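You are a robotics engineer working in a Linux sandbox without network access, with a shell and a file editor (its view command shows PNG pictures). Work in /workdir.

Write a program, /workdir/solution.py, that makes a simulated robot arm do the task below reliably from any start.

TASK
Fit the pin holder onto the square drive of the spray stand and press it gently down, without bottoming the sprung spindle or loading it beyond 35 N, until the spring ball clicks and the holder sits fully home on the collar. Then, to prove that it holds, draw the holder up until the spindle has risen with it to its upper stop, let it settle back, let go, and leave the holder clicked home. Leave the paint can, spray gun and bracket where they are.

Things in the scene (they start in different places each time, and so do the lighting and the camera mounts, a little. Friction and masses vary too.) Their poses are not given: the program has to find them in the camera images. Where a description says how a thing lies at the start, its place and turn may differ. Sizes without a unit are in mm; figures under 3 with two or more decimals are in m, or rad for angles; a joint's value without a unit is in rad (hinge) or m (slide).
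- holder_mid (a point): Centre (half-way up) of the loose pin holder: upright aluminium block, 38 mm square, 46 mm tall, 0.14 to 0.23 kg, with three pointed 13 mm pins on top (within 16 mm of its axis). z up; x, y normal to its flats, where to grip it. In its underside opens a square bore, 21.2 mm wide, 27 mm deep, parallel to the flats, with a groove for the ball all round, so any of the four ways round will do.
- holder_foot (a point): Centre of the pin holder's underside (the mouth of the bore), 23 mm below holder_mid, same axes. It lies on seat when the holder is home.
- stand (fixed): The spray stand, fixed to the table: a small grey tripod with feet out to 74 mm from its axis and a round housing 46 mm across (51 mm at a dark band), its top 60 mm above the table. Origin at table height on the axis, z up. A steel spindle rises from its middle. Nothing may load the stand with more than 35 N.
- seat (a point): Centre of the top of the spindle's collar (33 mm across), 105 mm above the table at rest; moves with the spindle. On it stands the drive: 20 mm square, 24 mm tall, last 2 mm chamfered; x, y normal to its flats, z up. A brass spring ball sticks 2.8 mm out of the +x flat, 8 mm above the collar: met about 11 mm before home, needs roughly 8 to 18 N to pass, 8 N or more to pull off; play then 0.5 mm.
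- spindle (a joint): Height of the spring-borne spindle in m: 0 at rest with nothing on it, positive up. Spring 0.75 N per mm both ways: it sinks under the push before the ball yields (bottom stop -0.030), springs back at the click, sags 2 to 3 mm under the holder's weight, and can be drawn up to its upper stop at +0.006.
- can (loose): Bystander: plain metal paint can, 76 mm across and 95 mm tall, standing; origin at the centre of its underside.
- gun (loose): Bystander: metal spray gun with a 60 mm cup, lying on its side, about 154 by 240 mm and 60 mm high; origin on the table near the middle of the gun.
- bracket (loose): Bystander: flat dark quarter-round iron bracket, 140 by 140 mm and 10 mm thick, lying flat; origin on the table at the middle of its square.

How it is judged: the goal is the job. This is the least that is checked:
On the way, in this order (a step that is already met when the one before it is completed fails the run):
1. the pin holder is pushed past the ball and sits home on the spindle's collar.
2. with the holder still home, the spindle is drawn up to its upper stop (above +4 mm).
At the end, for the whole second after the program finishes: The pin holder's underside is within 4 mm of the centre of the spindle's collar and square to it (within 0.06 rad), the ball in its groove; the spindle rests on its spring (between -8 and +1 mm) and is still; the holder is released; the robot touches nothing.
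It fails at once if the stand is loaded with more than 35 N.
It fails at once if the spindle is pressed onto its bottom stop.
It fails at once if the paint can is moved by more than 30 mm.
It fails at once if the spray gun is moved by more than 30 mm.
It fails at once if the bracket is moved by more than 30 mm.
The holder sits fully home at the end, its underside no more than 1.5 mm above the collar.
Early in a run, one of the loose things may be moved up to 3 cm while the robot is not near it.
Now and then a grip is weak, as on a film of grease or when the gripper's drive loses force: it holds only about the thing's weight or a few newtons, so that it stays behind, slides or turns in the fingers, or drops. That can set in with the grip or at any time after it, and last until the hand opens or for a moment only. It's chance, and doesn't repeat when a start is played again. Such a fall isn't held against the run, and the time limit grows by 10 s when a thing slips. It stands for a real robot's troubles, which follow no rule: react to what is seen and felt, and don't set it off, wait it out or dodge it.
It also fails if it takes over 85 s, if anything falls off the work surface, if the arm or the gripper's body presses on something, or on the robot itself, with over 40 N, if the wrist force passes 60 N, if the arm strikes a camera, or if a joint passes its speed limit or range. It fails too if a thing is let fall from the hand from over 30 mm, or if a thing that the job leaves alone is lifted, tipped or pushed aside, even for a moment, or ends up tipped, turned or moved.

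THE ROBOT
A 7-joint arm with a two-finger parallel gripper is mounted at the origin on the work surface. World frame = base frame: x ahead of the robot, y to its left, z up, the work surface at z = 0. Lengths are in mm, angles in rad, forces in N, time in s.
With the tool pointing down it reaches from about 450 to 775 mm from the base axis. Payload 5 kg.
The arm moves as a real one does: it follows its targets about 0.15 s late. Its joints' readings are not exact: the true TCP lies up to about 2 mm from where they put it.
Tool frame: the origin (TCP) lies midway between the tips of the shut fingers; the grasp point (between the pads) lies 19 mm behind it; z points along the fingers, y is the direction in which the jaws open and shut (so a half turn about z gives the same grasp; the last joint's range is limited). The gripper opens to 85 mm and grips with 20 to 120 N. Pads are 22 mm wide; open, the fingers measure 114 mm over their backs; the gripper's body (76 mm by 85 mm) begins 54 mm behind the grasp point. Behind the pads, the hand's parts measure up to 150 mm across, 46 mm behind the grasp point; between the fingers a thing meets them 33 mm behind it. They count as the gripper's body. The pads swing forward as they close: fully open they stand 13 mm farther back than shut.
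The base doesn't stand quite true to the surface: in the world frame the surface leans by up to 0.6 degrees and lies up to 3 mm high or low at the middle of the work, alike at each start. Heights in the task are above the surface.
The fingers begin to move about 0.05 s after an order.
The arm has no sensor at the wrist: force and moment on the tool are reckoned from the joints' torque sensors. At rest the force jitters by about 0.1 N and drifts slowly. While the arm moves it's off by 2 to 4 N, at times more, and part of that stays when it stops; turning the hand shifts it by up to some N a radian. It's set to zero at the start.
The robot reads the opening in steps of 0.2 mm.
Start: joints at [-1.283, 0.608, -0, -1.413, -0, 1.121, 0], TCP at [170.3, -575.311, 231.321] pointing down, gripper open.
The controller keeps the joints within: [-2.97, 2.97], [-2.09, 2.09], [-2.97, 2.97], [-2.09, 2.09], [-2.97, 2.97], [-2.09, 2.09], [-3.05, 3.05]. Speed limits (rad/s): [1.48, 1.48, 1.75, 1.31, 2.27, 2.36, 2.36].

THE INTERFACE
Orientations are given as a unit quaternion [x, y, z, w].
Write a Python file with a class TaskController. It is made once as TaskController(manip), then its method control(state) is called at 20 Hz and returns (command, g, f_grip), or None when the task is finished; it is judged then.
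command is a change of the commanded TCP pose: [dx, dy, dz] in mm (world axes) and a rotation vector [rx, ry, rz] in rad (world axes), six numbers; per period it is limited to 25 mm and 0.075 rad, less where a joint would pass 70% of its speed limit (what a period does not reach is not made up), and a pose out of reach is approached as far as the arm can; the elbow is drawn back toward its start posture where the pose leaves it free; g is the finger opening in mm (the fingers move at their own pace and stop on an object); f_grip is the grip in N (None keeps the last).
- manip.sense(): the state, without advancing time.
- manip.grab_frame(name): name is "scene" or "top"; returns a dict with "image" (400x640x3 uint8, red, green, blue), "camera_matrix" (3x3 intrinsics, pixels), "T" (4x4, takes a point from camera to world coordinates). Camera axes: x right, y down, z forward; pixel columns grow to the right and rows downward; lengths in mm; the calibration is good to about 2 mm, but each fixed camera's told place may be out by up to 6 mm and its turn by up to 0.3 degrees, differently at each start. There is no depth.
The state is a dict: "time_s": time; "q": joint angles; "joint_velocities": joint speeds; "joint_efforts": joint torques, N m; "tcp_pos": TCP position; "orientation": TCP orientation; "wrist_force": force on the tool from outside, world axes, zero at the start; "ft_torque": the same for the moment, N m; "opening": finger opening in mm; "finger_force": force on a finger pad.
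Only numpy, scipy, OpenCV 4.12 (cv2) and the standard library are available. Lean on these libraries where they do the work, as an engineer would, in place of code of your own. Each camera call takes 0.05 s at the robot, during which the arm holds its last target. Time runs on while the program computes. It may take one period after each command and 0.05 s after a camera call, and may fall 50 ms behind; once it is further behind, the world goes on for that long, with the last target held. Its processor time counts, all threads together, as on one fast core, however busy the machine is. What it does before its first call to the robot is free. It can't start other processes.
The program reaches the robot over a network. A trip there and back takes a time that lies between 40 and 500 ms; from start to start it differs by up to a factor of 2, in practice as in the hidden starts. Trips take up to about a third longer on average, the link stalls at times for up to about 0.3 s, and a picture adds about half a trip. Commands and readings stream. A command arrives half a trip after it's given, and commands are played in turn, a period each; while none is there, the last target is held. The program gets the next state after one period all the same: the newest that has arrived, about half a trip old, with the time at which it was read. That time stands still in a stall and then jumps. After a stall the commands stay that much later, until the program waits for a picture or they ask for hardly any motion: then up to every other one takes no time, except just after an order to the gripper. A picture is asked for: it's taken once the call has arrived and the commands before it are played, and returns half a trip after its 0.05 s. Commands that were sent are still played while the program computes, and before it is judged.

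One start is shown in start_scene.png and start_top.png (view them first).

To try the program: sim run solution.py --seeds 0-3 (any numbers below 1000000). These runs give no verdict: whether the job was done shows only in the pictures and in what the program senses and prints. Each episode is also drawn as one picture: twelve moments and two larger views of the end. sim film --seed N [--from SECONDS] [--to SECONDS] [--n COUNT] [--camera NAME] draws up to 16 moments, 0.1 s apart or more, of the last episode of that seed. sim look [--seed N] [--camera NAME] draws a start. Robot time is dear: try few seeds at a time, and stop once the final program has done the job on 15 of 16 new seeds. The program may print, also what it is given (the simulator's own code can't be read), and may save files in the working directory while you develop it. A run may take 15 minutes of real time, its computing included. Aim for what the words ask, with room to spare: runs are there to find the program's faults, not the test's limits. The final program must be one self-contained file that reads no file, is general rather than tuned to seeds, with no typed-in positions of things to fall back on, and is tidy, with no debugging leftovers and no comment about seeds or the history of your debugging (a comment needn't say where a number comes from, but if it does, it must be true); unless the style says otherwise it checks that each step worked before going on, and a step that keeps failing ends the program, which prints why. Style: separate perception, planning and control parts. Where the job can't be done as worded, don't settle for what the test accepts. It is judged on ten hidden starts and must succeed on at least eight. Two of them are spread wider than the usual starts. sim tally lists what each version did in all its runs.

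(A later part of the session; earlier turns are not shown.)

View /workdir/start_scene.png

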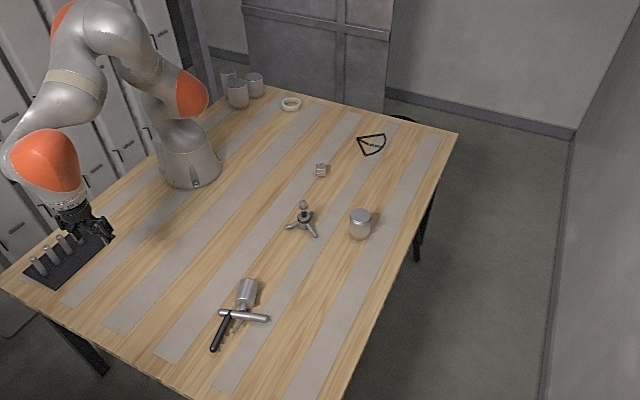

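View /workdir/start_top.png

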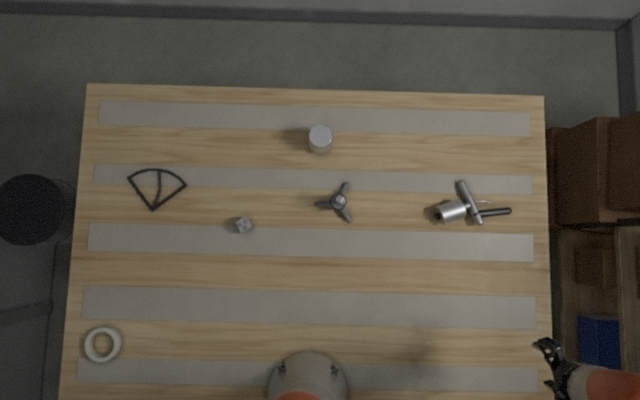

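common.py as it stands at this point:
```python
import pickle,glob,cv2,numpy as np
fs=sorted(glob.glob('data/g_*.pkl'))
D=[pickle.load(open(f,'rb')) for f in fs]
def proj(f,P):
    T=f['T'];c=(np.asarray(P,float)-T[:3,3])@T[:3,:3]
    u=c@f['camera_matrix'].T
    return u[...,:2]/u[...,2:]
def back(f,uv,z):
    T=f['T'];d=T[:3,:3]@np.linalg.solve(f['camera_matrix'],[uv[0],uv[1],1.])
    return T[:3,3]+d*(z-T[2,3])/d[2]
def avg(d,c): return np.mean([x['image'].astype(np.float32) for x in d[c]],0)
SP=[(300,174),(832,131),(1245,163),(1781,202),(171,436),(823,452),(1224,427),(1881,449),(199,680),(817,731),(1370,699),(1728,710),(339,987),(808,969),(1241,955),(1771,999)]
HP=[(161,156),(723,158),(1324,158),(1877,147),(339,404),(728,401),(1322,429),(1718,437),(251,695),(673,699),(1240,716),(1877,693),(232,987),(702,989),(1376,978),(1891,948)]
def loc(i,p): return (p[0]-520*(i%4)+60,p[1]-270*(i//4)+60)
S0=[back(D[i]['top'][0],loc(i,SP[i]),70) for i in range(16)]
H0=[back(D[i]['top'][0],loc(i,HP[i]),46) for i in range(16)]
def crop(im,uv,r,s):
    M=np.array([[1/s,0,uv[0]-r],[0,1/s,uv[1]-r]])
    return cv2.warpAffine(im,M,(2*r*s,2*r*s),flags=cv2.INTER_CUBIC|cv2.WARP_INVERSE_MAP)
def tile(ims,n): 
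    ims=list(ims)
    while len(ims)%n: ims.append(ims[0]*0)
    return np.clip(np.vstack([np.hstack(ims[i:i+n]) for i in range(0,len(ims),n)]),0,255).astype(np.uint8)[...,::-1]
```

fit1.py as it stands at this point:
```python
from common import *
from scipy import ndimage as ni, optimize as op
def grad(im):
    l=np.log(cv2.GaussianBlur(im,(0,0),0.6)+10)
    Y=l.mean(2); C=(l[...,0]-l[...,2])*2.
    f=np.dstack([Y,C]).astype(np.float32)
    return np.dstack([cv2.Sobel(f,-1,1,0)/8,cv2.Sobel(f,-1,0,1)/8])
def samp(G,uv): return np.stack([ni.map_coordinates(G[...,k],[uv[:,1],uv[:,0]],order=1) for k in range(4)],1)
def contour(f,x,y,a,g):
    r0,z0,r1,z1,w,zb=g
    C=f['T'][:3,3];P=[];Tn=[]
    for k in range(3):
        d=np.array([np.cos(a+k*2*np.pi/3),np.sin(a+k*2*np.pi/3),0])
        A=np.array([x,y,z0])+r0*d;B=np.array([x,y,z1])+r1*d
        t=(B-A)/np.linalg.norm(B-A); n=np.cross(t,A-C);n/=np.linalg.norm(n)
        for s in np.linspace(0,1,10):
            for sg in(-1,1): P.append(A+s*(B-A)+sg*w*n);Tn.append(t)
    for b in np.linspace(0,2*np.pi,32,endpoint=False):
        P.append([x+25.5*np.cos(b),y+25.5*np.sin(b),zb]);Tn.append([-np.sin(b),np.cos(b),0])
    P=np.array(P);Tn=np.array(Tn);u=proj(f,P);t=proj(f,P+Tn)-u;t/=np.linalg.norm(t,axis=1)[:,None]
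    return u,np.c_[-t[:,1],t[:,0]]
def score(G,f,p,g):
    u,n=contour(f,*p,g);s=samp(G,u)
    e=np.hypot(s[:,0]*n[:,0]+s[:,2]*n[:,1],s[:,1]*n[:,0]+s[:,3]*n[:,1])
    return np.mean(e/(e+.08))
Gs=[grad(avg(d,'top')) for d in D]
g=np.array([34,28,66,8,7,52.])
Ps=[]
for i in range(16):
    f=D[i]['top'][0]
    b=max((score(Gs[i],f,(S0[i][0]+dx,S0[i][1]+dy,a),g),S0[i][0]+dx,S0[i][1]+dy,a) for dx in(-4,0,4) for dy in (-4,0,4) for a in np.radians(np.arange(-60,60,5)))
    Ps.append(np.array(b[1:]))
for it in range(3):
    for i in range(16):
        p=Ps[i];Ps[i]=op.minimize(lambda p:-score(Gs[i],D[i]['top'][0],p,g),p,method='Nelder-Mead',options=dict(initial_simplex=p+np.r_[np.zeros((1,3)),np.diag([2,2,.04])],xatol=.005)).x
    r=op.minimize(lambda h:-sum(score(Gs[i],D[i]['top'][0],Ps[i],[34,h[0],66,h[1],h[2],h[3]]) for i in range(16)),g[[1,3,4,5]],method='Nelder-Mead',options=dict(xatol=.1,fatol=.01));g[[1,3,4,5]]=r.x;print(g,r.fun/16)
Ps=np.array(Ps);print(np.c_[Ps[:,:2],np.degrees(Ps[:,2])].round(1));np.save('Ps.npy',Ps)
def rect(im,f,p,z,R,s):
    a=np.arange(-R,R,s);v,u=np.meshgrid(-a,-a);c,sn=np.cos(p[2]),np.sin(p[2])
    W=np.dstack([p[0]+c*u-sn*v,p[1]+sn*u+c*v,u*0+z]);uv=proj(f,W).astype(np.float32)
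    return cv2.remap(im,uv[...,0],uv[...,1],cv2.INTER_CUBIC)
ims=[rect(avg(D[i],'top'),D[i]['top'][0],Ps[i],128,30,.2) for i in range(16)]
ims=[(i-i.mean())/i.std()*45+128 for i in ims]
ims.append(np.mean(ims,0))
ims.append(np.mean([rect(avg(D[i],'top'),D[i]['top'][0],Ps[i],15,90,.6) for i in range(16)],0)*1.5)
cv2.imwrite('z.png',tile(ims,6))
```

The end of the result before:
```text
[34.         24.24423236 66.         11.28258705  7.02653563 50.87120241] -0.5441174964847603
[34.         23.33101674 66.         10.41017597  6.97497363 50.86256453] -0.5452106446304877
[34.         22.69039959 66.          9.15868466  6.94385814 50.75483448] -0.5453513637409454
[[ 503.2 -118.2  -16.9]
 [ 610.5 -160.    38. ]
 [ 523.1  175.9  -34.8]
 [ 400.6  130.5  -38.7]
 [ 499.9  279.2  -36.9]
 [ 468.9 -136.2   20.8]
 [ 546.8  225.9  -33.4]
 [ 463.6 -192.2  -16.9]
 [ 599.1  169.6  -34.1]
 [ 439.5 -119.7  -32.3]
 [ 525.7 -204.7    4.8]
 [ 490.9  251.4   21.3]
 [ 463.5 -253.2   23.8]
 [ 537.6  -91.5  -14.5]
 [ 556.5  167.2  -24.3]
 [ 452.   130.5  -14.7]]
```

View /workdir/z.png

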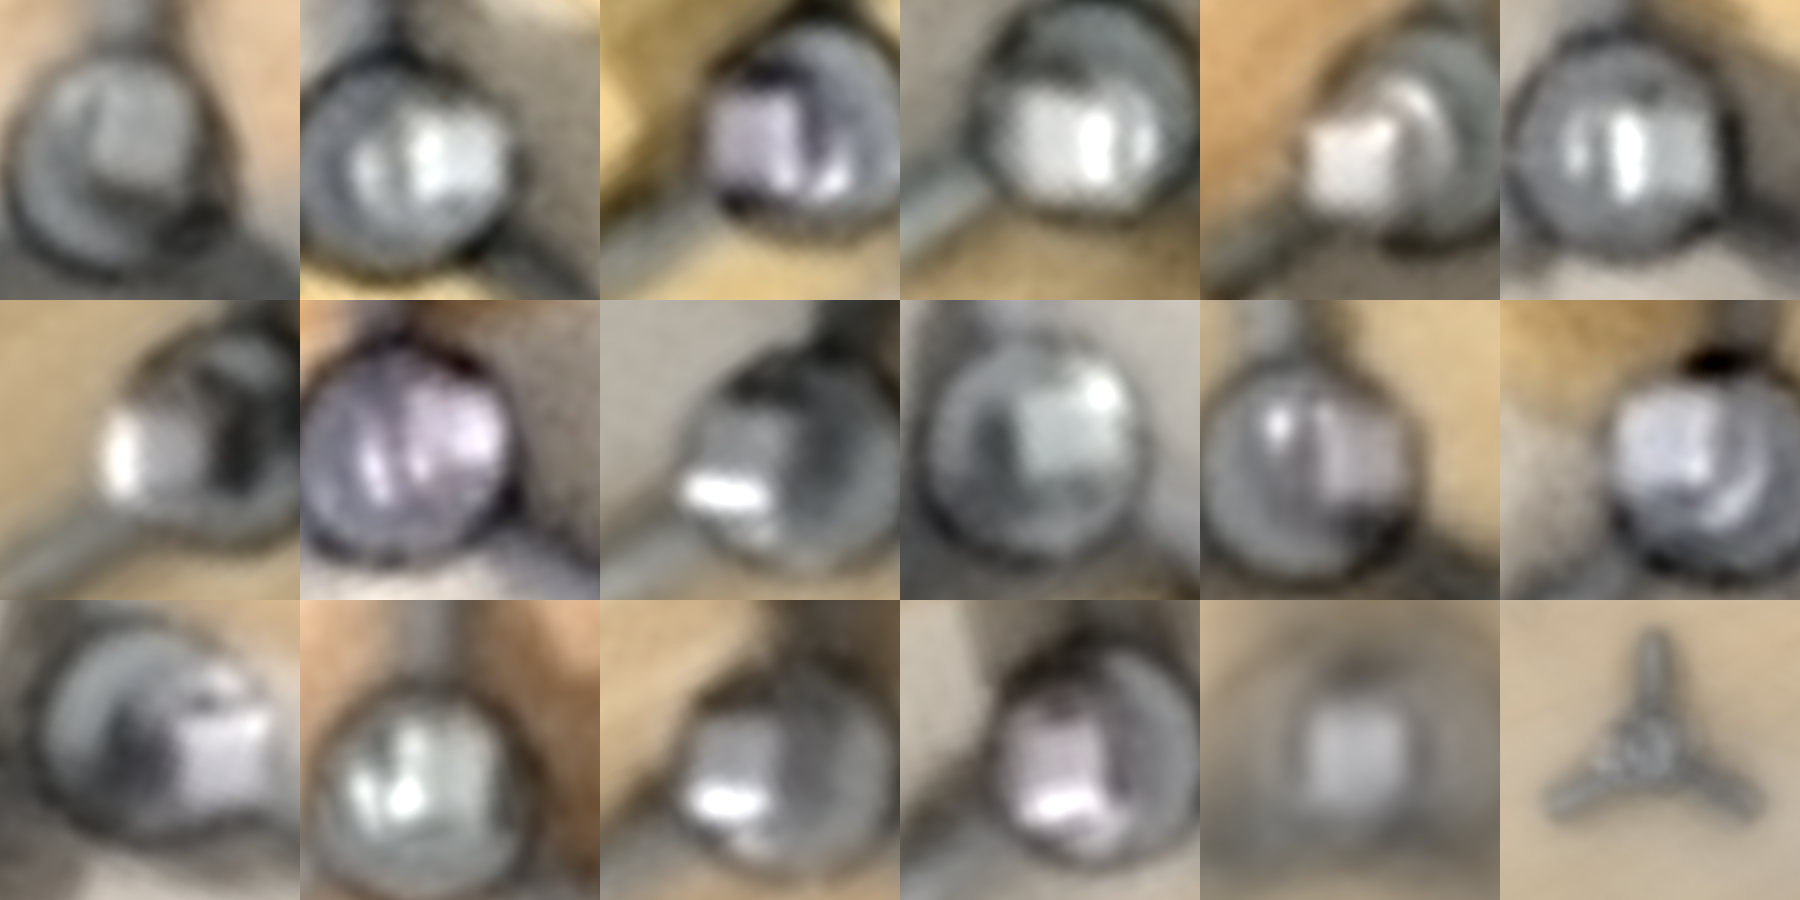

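```bash
cd /workdir; cat > p_head.py <<'E'
"""Fit the pin holder onto the square drive of the spray stand.

Perception finds the stand and the holder in the overhead camera.  Planning turns
poses into paths and jaw directions.  Control streams the motions and watches the
forces.  The task part strings them together and checks every step.
Lengths are in mm, angles in rad, forces in N, times in s.
"""
from collections import deque
from dataclasses import dataclass

import cv2
import numpy as np
from scipy import ndimage, optimize
from scipy.spatial.transform import Rotation

E
cat > p_perc.py <<'E'
# --------------------------------------------------------------------------- perception

HOLDER_WIDTH, HOLDER_HEIGHT = 38.0, 46.0
PIN_RADIUS, PIN_LEVEL = 11.0, 50.0          # where the pins show as dark spots
BAND_RADIUS, BAND_LEVEL = 25.5, 51.0        # the stand's dark band
LEG_INNER, LEG_OUTER = (34.0, 23.0), (66.0, 9.0)    # (radius, height) on a leg's axis
LEG_HALF_WIDTH = 7.0
GRID_STEP = 2.0
GRID_X, GRID_Y = np.meshgrid(np.arange(230.0, 860.0, GRID_STEP),
                             np.arange(-560.0, 560.0, GRID_STEP), indexing="ij")


@dataclass
class Sighting:
    xy: np.ndarray
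    yaw: float
    score: float


def heading(angle):
    return np.stack([np.cos(angle), np.sin(angle)], axis=-1)


def stand_outline(yaw):
    """Points and horizontal normals of the stand's outline from above: legs, band."""
    s = np.linspace(0.0, 1.0, 9)[:, None]
    radius, height = ((1 - s) * LEG_INNER + s * LEG_OUTER).T
    parts = []
    for angle in yaw + np.arange(3) * 2 * np.pi / 3:
        across = heading(angle + np.pi / 2)
        points = [np.c_[radius[:, None] * heading(angle) + side * LEG_HALF_WIDTH * across, height]
                  for side in (-1, 1)]
        parts.append((np.vstack(points), np.tile(across, (2 * len(s), 1))))
    normals = heading(np.linspace(0, 2 * np.pi, 24, endpoint=False))
    parts.append((np.c_[BAND_RADIUS * normals, np.full(len(normals), BAND_LEVEL)], normals))
    return parts


def holder_outline(yaw):
    """Points and normals of the four edges of the holder's top face."""
    along = np.linspace(-14.0, 14.0, 7)[:, None]
    parts = []
    for angle in yaw + np.arange(4) * np.pi / 2:
        xy = HOLDER_WIDTH / 2 * heading(angle) + along * heading(angle + np.pi / 2)
        parts.append((np.c_[xy, np.full(len(xy), HOLDER_HEIGHT)],
                      np.tile(heading(angle), (len(xy), 1))))
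    return parts


def holder_pins(yaw):
    return np.c_[PIN_RADIUS * heading(yaw + np.arange(3) * 2 * np.pi / 3), np.full(3, PIN_LEVEL)]


def saturate(value, half):
    value = np.maximum(value, 0.0)
    return value / (value + half)


class TopView:
    """Edge and dark-spot evidence from the mean of a few overhead frames."""

    def __init__(self, frames):
        self.K, self.T = frames[0]["camera_matrix"], frames[0]["T"]
        image = np.mean([f["image"] for f in frames], axis=0).astype(np.float32)
        log = np.log(cv2.GaussianBlur(image, (0, 0), 0.6) + 10.0)
        light, tint = log.mean(axis=2), 2.0 * (log[..., 0] - log[..., 2])
        turn = self.T[:2, :2] / 8.0         # image gradients -> world axes
        layers = []
        for channel in (light, tint):
            gradient = np.dstack([cv2.Sobel(channel, -1, 1, 0), cv2.Sobel(channel, -1, 0, 1)])
            layers.append(gradient @ turn.T)
        self.gradients = np.dstack(layers).astype(np.float32)
        self.darkness = cv2.GaussianBlur(light, (0, 0), 1.6) - light
        disc = cv2.getStructuringElement(cv2.MORPH_ELLIPSE, (7, 7))
        self.spots = cv2.morphologyEx(light, cv2.MORPH_BLACKHAT, disc)

    def project(self, points):
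        pixels = (points - self.T[:3, 3]) @ self.T[:3, :3] @ self.K.T
        return pixels[..., :2] / pixels[..., 2:]

    def sample(self, layer, points):
        u, v = self.project(points).T
        return ndimage.map_coordinates(layer, [v, u], order=1)

    def rectify(self, layer, height):
        pixels = self.project(np.dstack([GRID_X, GRID_Y, np.full_like(GRID_X, height)]))
        return cv2.remap(layer, pixels.astype(np.float32), None, cv2.INTER_LINEAR)

    @staticmethod
    def edge_strength(gradients, normal):
        nx, ny = normal[..., 0], normal[..., 1]
        light = gradients[..., 0] * nx + gradients[..., 1] * ny
        tint = gradients[..., 2] * nx + gradients[..., 3] * ny
        along = gradients[..., 0] * ny - gradients[..., 1] * nx
        return saturate(np.sqrt(light * light + tint * tint) - 0.5 * np.abs(along), 0.05)

    def outline_scores(self, parts, xy):
        """Mean edge strength along each part of an outline placed at xy."""
        points = np.vstack([p for p, _ in parts]) + np.r_[xy, 0.0]
        normals = np.vstack([n for _, n in parts])
        gradients = np.stack([self.sample(self.gradients[..., k], points) for k in range(4)], -1)
        strength = self.edge_strength(gradients, normals)
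        ends = np.cumsum([len(p) for p, _ in parts])[:-1]
        return np.array([s.mean() for s in np.split(strength, ends)])

    def outline_map(self, gradients, points, normals):
        """Mean edge strength of one outline part for every place on the grid."""
        total, last, strength = 0.0, None, None
        for point, normal in zip(points, normals.astype(np.float32)):
            if last is None or not np.array_equal(normal, last):
                strength, last = self.edge_strength(gradients, normal), normal
            total = total + shifted(strength, point)
        return total / len(points)


def shifted(grid, offset):
    """The grid's values at a horizontal offset from each cell."""
    return np.roll(grid, -np.round(offset[:2] / GRID_STEP).astype(int), axis=(0, 1))


def best_fit(maps, yaws, score, count, allowed=None):
    """Refine the highest peaks of per-yaw score maps and return the best one."""
    maps = np.asarray(maps)
    peak = maps.max(axis=0) * (1.0 if allowed is None else allowed)
    sightings = []
    for _ in range(count):
        cell = np.unravel_index(peak.argmax(), peak.shape)
        start = np.array([GRID_X[cell], GRID_Y[cell], yaws[maps[:, cell[0], cell[1]].argmax()]])
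        simplex = start + np.vstack([np.zeros(3), np.diag([1.5, 1.5, 0.06])])
        fit = optimize.minimize(lambda p: -score(p[:2], p[2]), start, method="Nelder-Mead",
                                options=dict(initial_simplex=simplex, xatol=0.03, fatol=1e-3))
        sightings.append(Sighting(fit.x[:2], fit.x[2], -fit.fun))
        peak[np.hypot(GRID_X - start[0], GRID_Y - start[1]) < 25.0] = 0.0
    return sorted(sightings, key=lambda s: -s.score)


def find_stand(view):
    """The stand's axis and the direction of one of its legs."""
    low = view.rectify(view.gradients, (LEG_INNER[1] + LEG_OUTER[1]) / 2)
    band = view.outline_map(view.rectify(view.gradients, BAND_LEVEL), *stand_outline(0.0)[3])
    yaws = np.radians(np.arange(-60, 60, 8))
    maps = [(band * np.prod([view.outline_map(low, *leg) for leg in stand_outline(yaw)[:3]], 0))
            for yaw in yaws]

    def score(xy, yaw):
        return np.prod(view.outline_scores(stand_outline(yaw), xy)) ** 0.25

    return best_fit(maps, yaws, score, 3)


def find_holder(view, stand_xy):
    """The upright holder: a square top face with three dark spots on it."""
    top = view.rectify(view.gradients, HOLDER_HEIGHT)
    dark = view.rectify(view.darkness, PIN_LEVEL)
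    yaws = np.radians(np.arange(0, 360, 10))
    squares = [np.mean([view.outline_map(top, *edge) for edge in holder_outline(yaw)], 0)
               for yaw in yaws[:9]]
    triads = [saturate(np.min([shifted(dark, pin) for pin in holder_pins(yaw)], 0), 0.02)
              for yaw in yaws[:12]]
    maps = [squares[k % 9] * triads[k % 12] for k in range(len(yaws))]

    def score(xy, yaw):
        edges = view.outline_scores(holder_outline(yaw), xy)
        pins = saturate(view.sample(view.darkness, holder_pins(yaw) + np.r_[xy, 0.0]), 0.02)
        return np.sqrt(np.prod(edges) ** 0.25 * np.prod(pins) ** (1 / 3))

    allowed = np.hypot(GRID_X - stand_xy[0], GRID_Y - stand_xy[1]) > 50.0
    return best_fit(maps, yaws, score, 5, allowed)

E
cat p_head.py p_perc.py > perc.py; cat > tp.py <<'E'
from common import *
from perc import *
import time
cv2.setNumThreads(1)
ims=[]
for i,d in enumerate(D):
    t=time.time();v=TopView(d['top']);s=find_stand(v);t1=time.time();h=find_holder(v,s[0].xy);t2=time.time()
    print(i,s[0].xy.round(1),np.degrees(s[0].yaw).round(1),np.round([x.score for x in s],2),'|',(h[0].xy-H0[i][:2]).round(),np.degrees(h[0].yaw).round(),np.round([x.score for x in h],2),h[1].xy.round(),round(t1-t,2),round(t2-t1,2))
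    a=np.arange(-30,30,.2);vv,u=np.meshgrid(-a,-a);c,sn=np.cos(h[0].yaw),np.sin(h[0].yaw);p=h[0].xy
    W=np.dstack([p[0]+c*u-sn*vv,p[1]+sn*u+c*vv,u*0+47]);ims.append(1.3*cv2.remap(avg(d,'top'),v.project(W).astype(np.float32),None,cv2.INTER_CUBIC))
ims.append(np.mean(ims,0));cv2.imwrite('z.png',tile(ims,6))
E
OMP_NUM_THREADS=1 python3 tp.py
```

View /workdir/z.png

```text
0 [ 503.1 -118.7] -16.8 [0.64 0.61 0.6 ] | [4. 4.] 81.0 [0.81 0.72 0.71 0.69 0.69] [471. 368.] 0.35 0.27
1 [ 610.5 -160.3] 38.0 [0.63 0.54 0.5 ] | [-4.  4.] 222.0 [0.77 0.66 0.64 0.63 0.62] [560. 152.] 0.37 0.47
2 [523.  176.5] -35.0 [0.64 0.57 0.56] | [-1.  4.] 290.0 [0.78 0.68 0.65 0.62 0.  ] [625. 526.] 0.48 0.24
3 [397.6 130.3] -36.3 [0.61 0.6  0.56] | [ 1. -1.] 158.0 [0.74 0.68 0.66 0.62 0.62] [ 551. -519.] 0.33 0.27
4 [ 628.3 -533.5] -19.5 [0.59 0.59 0.36] | [2. 0.] 19.0 [0.83 0.61 0.59 0.   0.  ] [627. 471.] 0.34 0.23
5 [ 469.1 -135.8] 21.5 [0.63 0.58 0.54] | [ -93. -663.] 29.0 [0.74 0.71 0.67 0.67 0.64] [ 516. -555.] 0.32 0.26
6 [547.7 226.3] -33.0 [0.66 0.6  0.54] | [  16. -435.] 29.0 [0.76 0.7  0.68 0.65 0.44] [ 573. -487.] 0.32 0.25
7 [ 467.7 -191.8] -19.7 [0.6  0.59 0.59] | [1. 1.] 109.0 [0.83 0.78 0.77 0.74 0.73] [577. 496.] 0.32 0.25
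8 [597.4 176.2] -38.0 [0.65 0.55 0.55] | [-2.  1.] 203.0 [0.77 0.74 0.73 0.72 0.67] [605. 475.] 0.31 0.25
9 [652.7 466.9] -63.6 [0.6  0.59 0.55] | [-2.  1.] 304.0 [0.8  0.76 0.72 0.67 0.61] [591. 451.] 0.32 0.26
10 [ 525.4 -204.7] 4.7 [0.66 0.64 0.62] | [ 65. 251.] 218.0 [0.76 0.74 0.72 0.7  0.69] [512. 365.] 0.31 0.24
11 [ 512.2 -507.7] 12.5 [0.58 0.58 0.57] | [-3. -2.] 30.0 [0.77 0.73 0.68 0.67 0.65] [568. 426.] 0.32 0.26
12 [ 462.3 -271.2] 40.3 [0.57 0.56 0.53] | [114. 445.] 127.0 [0.74 0.71 0.68 0.67 0.65] [576. 443.] 0.32 0.22
13 [533.4 -86.6] -19.8 [0.63 0.6  0.59] | [-0.  0.] 133.0 [0.82 0.75 0.74 0.68 0.67] [659. 525.] 0.3 0.22
14 [554.3 173.6] -28.4 [0.65 0.57 0.53] | [-2.  0.] 60.0 [0.8  0.69 0.68 0.66 0.63] [ 586. -505.] 0.28 0.25
15 [504.8 503.9] -58.7 [0.59 0.54 0.52] | [-2. -0.] 108.0 [0.76 0.7  0.69 0.63 0.6 ] [ 513. -504.] 0.3 0.25
```

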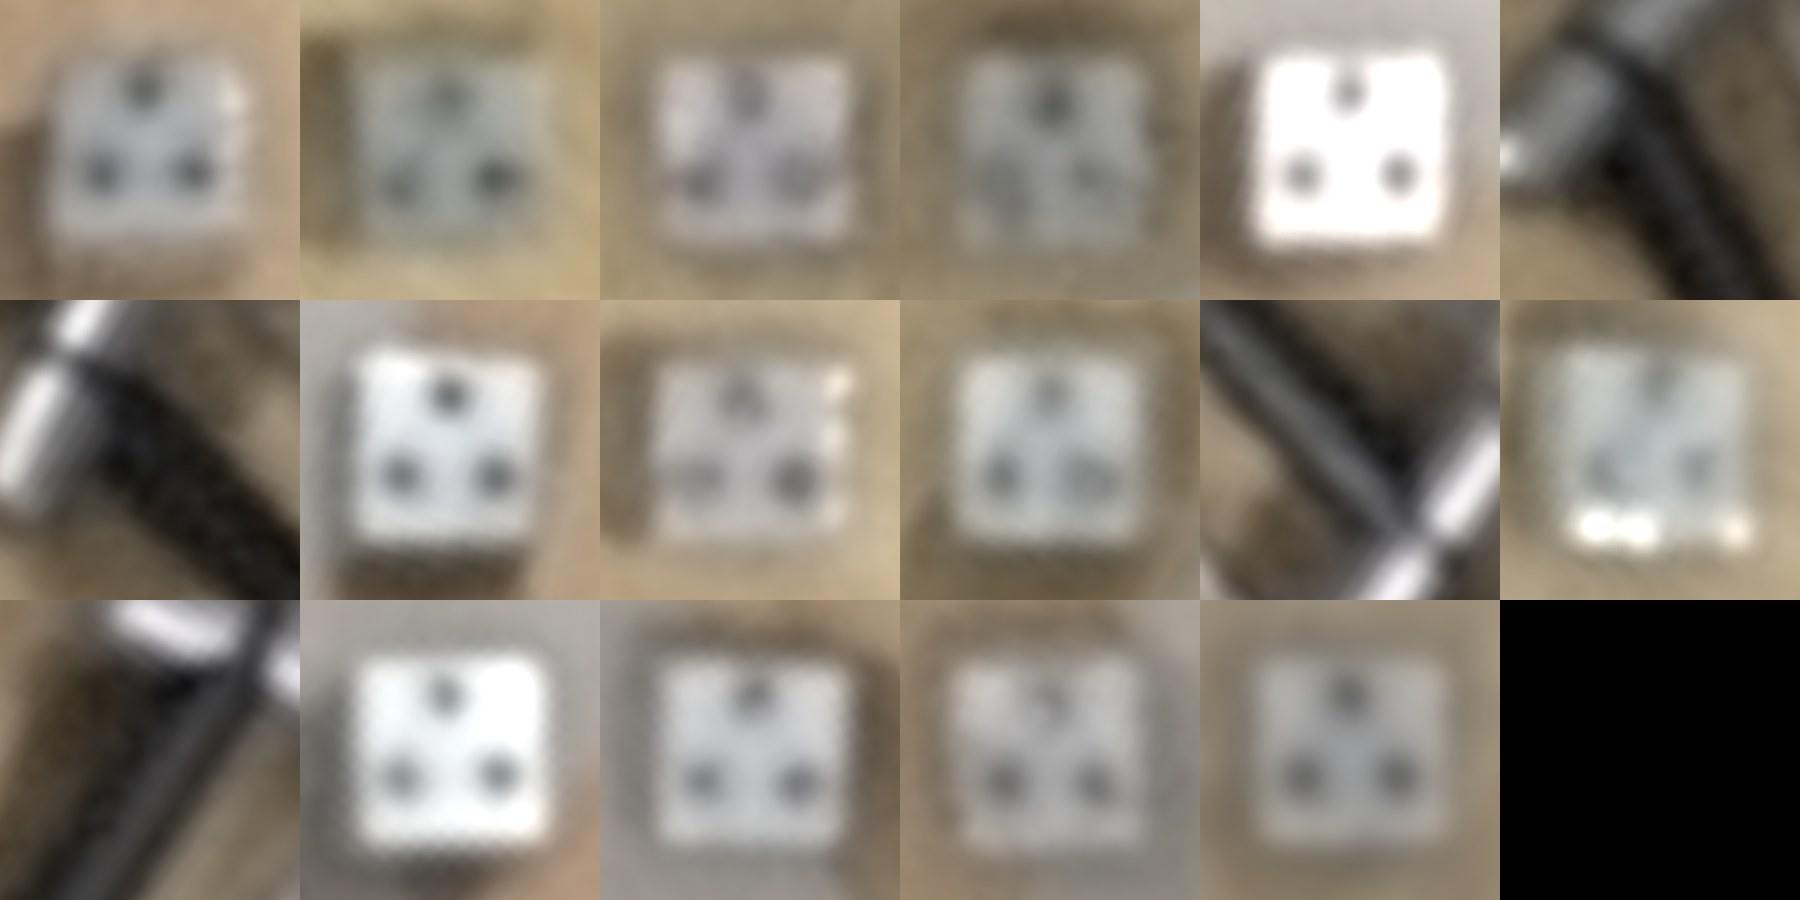

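```bash
cd /workdir; cat > p_perc.py <<'E'
# --------------------------------------------------------------------------- perception

HOLDER_WIDTH, HOLDER_HEIGHT = 38.0, 46.0
PIN_CIRCLE, PIN_LEVEL, PIN_SPOT = 11.0, 49.0, 3.2   # how the pins show as dark spots
BAND_RADIUS, BAND_LEVEL = 25.5, 51.0                # the stand's dark band
LEG_INNER, LEG_OUTER = (34.0, 23.0), (66.0, 9.0)    # (radius, height) on a leg's axis
LEG_HALF_WIDTH = 7.0
MIN_STAND_SCORE, MIN_HOLDER_SCORE = 0.35, 0.45
GRID_STEP = 2.0
GRID_X, GRID_Y = np.meshgrid(np.arange(230.0, 860.0, GRID_STEP),
                             np.arange(-560.0, 560.0, GRID_STEP), indexing="ij")


@dataclass
class Sighting:
    xy: np.ndarray
    yaw: float
    score: float


def heading(angle):
    return np.stack([np.cos(angle), np.sin(angle)], axis=-1)


def stand_outline(yaw):
    """The stand from above as (points, normals) of its three legs and of its band."""
    s = np.linspace(0.0, 1.0, 9)[:, None]
    radius, height = ((1 - s) * LEG_INNER + s * LEG_OUTER).T
    parts = []
    for angle in yaw + np.arange(3) * 2 * np.pi / 3:
        across = heading(angle + np.pi / 2)
        points = [np.c_[radius[:, None] * heading(angle) + side * LEG_HALF_WIDTH * across, height]
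                  for side in (-1, 1)]
        parts.append((np.vstack(points), np.tile(across, (2 * len(s), 1))))
    normals = heading(np.linspace(0, 2 * np.pi, 24, endpoint=False))
    parts.append((np.c_[(BAND_RADIUS + 1.0) * normals, np.full(len(normals), BAND_LEVEL)], normals))
    return parts


def holder_outline(yaw):
    """The holder's top face as (points, normals) of its four edges."""
    along = np.linspace(-14.0, 14.0, 7)[:, None]
    parts = []
    for angle in yaw + np.arange(4) * np.pi / 2:
        xy = HOLDER_WIDTH / 2 * heading(angle) + along * heading(angle + np.pi / 2)
        parts.append((np.c_[xy, np.full(len(xy), HOLDER_HEIGHT)],
                      np.tile(heading(angle), (len(xy), 1))))
    return parts


def pin_pattern(yaw):
    """Points on a square patch about the holder's axis and the brightness expected there."""
    axis = np.arange(-14.0, 15.0, GRID_STEP)
    xy = np.stack(np.meshgrid(axis, axis, indexing="ij"), axis=-1)
    pins = PIN_CIRCLE * heading(yaw + np.arange(3) * 2 * np.pi / 3)
    spots = np.exp(-((xy[:, :, None] - pins) ** 2).sum(-1) / (2 * PIN_SPOT ** 2)).sum(-1)
    inside = np.linalg.norm(xy, axis=-1) < 15.0
    pattern = (spots[inside].mean() - spots) * inside
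    return xy, (pattern / np.linalg.norm(pattern)).astype(np.float32), inside


def shifted(grid, offset):
    """The grid's values at a horizontal offset from each cell."""
    return np.roll(grid, -np.round(offset[:2] / GRID_STEP).astype(int), axis=(0, 1))


class TopView:
    """Edge and brightness evidence from the mean of a few overhead frames."""

    EDGE_FLOOR = 0.025      # log-brightness per pixel; weaker gradients are mostly wood grain

    def __init__(self, frames):
        self.K, self.T = frames[0]["camera_matrix"], frames[0]["T"]
        image = np.mean([f["image"] for f in frames], axis=0).astype(np.float32)
        log = np.log(cv2.GaussianBlur(image, (0, 0), 0.5) + 10.0)
        light, tint = log.mean(axis=2), 2.0 * (log[..., 0] - log[..., 2])
        self.detail = light - cv2.GaussianBlur(light, (0, 0), 2.0)
        # Edge direction as a doubled angle in world axes, so that polarity does not matter.
        doubled, energy = 0.0, self.EDGE_FLOOR ** 2
        for channel in (light, tint):
            gradient = np.dstack([cv2.Scharr(channel, -1, 1, 0), cv2.Scharr(channel, -1, 0, 1)])
            gx, gy = np.moveaxis(gradient @ self.T[:2, :2].T / 32.0, -1, 0)
            doubled = doubled + np.stack([gx * gx - gy * gy, 2 * gx * gy])
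            energy = energy + gx * gx + gy * gy
        self.edges = (doubled / energy).astype(np.float32)

    def project(self, points):
        pixels = (points - self.T[:3, 3]) @ self.T[:3, :3] @ self.K.T
        return pixels[..., :2] / pixels[..., 2:]

    def sample(self, layer, points):
        u, v = self.project(points).T
        return ndimage.map_coordinates(layer, [v, u], order=1)

    def rectify(self, layers, height):
        pixels = self.project(np.dstack([GRID_X, GRID_Y, np.full_like(GRID_X, height)]))
        pixels = pixels.astype(np.float32)
        return [cv2.remap(layer, pixels, None, cv2.INTER_LINEAR) for layer in layers]

    def outline_scores(self, parts, xy):
        """How well the image's edges follow each part of an outline placed at xy (0..1)."""
        points = np.vstack([p for p, _ in parts]) + np.r_[xy, 0.0]
        normals = np.vstack([n for _, n in parts])
        match = agreement([self.sample(layer, points) for layer in self.edges], normals.T)
        ends = np.cumsum([len(p) for p, _ in parts])[:-1]
        return np.maximum([m.mean() for m in np.split(match, ends)], 0.01)

    def pin_score(self, xy, yaw):
        """Correlation of the brightness about xy with the three pin spots."""
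        offsets, pattern, inside = pin_pattern(yaw)
        points = np.c_[offsets[inside] + xy, np.full(inside.sum(), PIN_LEVEL)]
        seen = self.sample(self.detail, points)
        return max(seen @ pattern[inside] / (np.linalg.norm(seen - seen.mean()) + 0.02), 0.01)


def agreement(edges, normal):
    """+1 where a clear edge has this normal, -1 where it runs across, 0 without an edge."""
    nx, ny = np.asarray(normal, dtype=np.float32)
    return edges[0] * (nx * nx - ny * ny) + edges[1] * (2 * nx * ny)


def outline_map(edges, points, normals):
    """The agreement with one outline part for every place on the grid."""
    total = sum(shifted(agreement(edges, n), p) for p, n in zip(points, normals))
    return np.maximum(total / len(points), 0.01)


def best_fit(maps, yaws, score, count):
    """Refine the highest peaks of per-yaw score maps and return the best one."""
    maps = np.asarray(maps)
    peak = maps.max(axis=0)
    sightings = []
    for _ in range(count):
        cell = np.unravel_index(peak.argmax(), peak.shape)
        start = np.array([GRID_X[cell], GRID_Y[cell], yaws[maps[:, cell[0], cell[1]].argmax()]])
        simplex = start + np.vstack([np.zeros(3), np.diag([1.5, 1.5, 0.06])])
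        fit = optimize.minimize(lambda p: -score(p[:2], p[2]), start, method="Nelder-Mead",
                                options=dict(initial_simplex=simplex, xatol=0.05, fatol=1e-3))
        sightings.append(Sighting(fit.x[:2], fit.x[2], -fit.fun))
        peak[np.hypot(GRID_X - start[0], GRID_Y - start[1]) < 25.0] = 0.0
    return sorted(sightings, key=lambda s: -s.score)


def find_stand(view):
    """The stand's axis and the direction of one of its legs."""
    low = view.rectify(view.edges, (LEG_INNER[1] + LEG_OUTER[1]) / 2)
    band = outline_map(view.rectify(view.edges, BAND_LEVEL), *stand_outline(0.0)[3])
    yaws = np.radians(np.arange(-60, 60, 8))
    maps = [band * np.prod([outline_map(low, *leg) for leg in stand_outline(yaw)[:3]], axis=0)
            for yaw in yaws]

    def score(xy, yaw):
        return np.prod(view.outline_scores(stand_outline(yaw), xy)) ** 0.25

    return best_fit(maps, yaws, score, 3)


def find_holder(view):
    """The upright holder: a square top face with three dark spots on it."""
    top = view.rectify(view.edges, HOLDER_HEIGHT)
    detail, = view.rectify([view.detail], PIN_LEVEL)
    yaws = np.radians(np.arange(0, 360, 10))
    squares = [np.mean([outline_map(top, *edge) for edge in holder_outline(yaw)], axis=0)
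               for yaw in yaws[:9]]
    patch = pin_pattern(0.0)[2].astype(np.float32)
    variation = (cv2.filter2D(detail ** 2, -1, patch)
                 - cv2.filter2D(detail, -1, patch) ** 2 / patch.sum())
    spread = np.sqrt(np.maximum(variation, 0.0)) + 0.02
    triads = [cv2.filter2D(detail, -1, pin_pattern(yaw)[1]) / spread for yaw in yaws[:12]]
    maps = [squares[k % 9] * triads[k % 12] for k in range(len(yaws))]

    def score(xy, yaw):
        return np.sqrt(view.outline_scores(holder_outline(yaw), xy).mean()
                       * view.pin_score(xy, yaw))

    return best_fit(maps, yaws, score, 4)

E
cat p_head.py p_perc.py > perc.py; sed -i 's/find_holder(v,s\[0\].xy)/find_holder(v)/' tp.py; OMP_NUM_THREADS=1 python3 tp.py
```

```text
0 [ 507.1 -117.5] -23.5 [0.73 0.51 0.38] | [3. 5.] 82.0 [0.86 0.53 0.52 0.51] [486. 443.] 0.51 0.47
1 [ 610.7 -161.3] 38.1 [0.7  0.36 0.36] | [-4.  4.] 224.0 [0.84 0.49 0.48 0.47] [562. 152.] 0.46 0.42
2 [523.3 175.4] -34.7 [0.72 0.42 0.36] | [-2.  4.] 291.0 [0.84 0.51 0.5  0.49] [ 640. -393.] 0.39 0.27
3 [401.9 128.7] -38.8 [0.72 0.5  0.36] | [ 2. -1.] 157.0 [0.81 0.53 0.52 0.5 ] [427. 102.] 0.38 0.3
4 [495.  281.9] -34.2 [0.69 0.39 0.07] | [3. 0.] 20.0 [0.9  0.47 0.47 0.4 ] [707. -18.] 0.29 0.29
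5 [ 469.9 -138. ] 21.0 [0.71 0.41 0.4 ] | [1. 2.] 187.0 [0.71 0.54 0.53 0.5 ] [ 472. -191.] 0.3 0.28
6 [547.  226.3] -32.5 [0.72 0.41 0.33] | [2. 1.] 187.0 [0.65 0.59 0.59 0.48] [ 597. -424.] 0.33 0.43
7 [ 467.3 -192.5] -19.3 [0.71 0.53 0.36] | [1. 2.] 107.0 [0.89 0.59 0.53 0.52] [579. 496.] 0.56 0.5
8 [603.8 175.3] -42.4 [0.69 0.38 0.36] | [-1.  1.] 204.0 [0.84 0.55 0.54 0.53] [617. 472.] 0.32 0.31
9 [ 440.2 -125.5] -26.6 [0.55 0.54 0.45] | [-1.  1.] 303.0 [0.85 0.59 0.55 0.54] [578. 456.] 0.34 0.3
10 [ 523.3 -207.4] 4.4 [0.74 0.54 0.36] | [7. 3.] 173.0 [0.76 0.53 0.53 0.5 ] [512. 367.] 0.34 0.37
11 [492.6 251.4] 22.4 [0.69 0.5  0.41] | [-2. -2.] 30.0 [0.81 0.56 0.51 0.49] [774. -54.] 0.32 0.3
12 [ 466.8 -273.3] 34.5 [0.6  0.38 0.28] | [ 5. -0.] 145.0 [0.67 0.55 0.54 0.52] [577. 440.] 0.32 0.33
13 [533.3 -87.4] -20.3 [0.72 0.51 0.41] | [-1.  0.] 135.0 [0.9 0.6 0.5 0.5] [602. 493.] 0.35 0.3
14 [553.7 171.5] -28.2 [0.71 0.37 0.36] | [-3. -1.] 59.0 [0.89 0.51 0.5  0.49] [ 634. -469.] 0.34 0.33
15 [451.  131.5] -13.7 [0.6  0.36 0.3 ] | [-2. -1.] 107.0 [0.86 0.52 0.51 0.5 ] [ 632. -415.] 0.4 0.44
```

```bash
cd /workdir; cat > ov.py <<'E'
from common import *
from perc import *
ims=[]
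for i,d in enumerate(D):
    v=TopView(d['top']);s=find_stand(v)[0]
    c=v.project(np.r_[S0[i][:2],50]);im=crop(avg(d,'top'),c,30,8)*1.4
    for p,_ in stand_outline(s.yaw):
        for u in v.project(p+np.r_[s.xy,0]): cv2.circle(im,tuple(((u-c+30)*8).round().astype(int)),2,(255,0,0),-1)
    ims.append(im)
cv2.imwrite('z.png',tile(ims,4))
E
python3 ov.py
```

View /workdir/z.png

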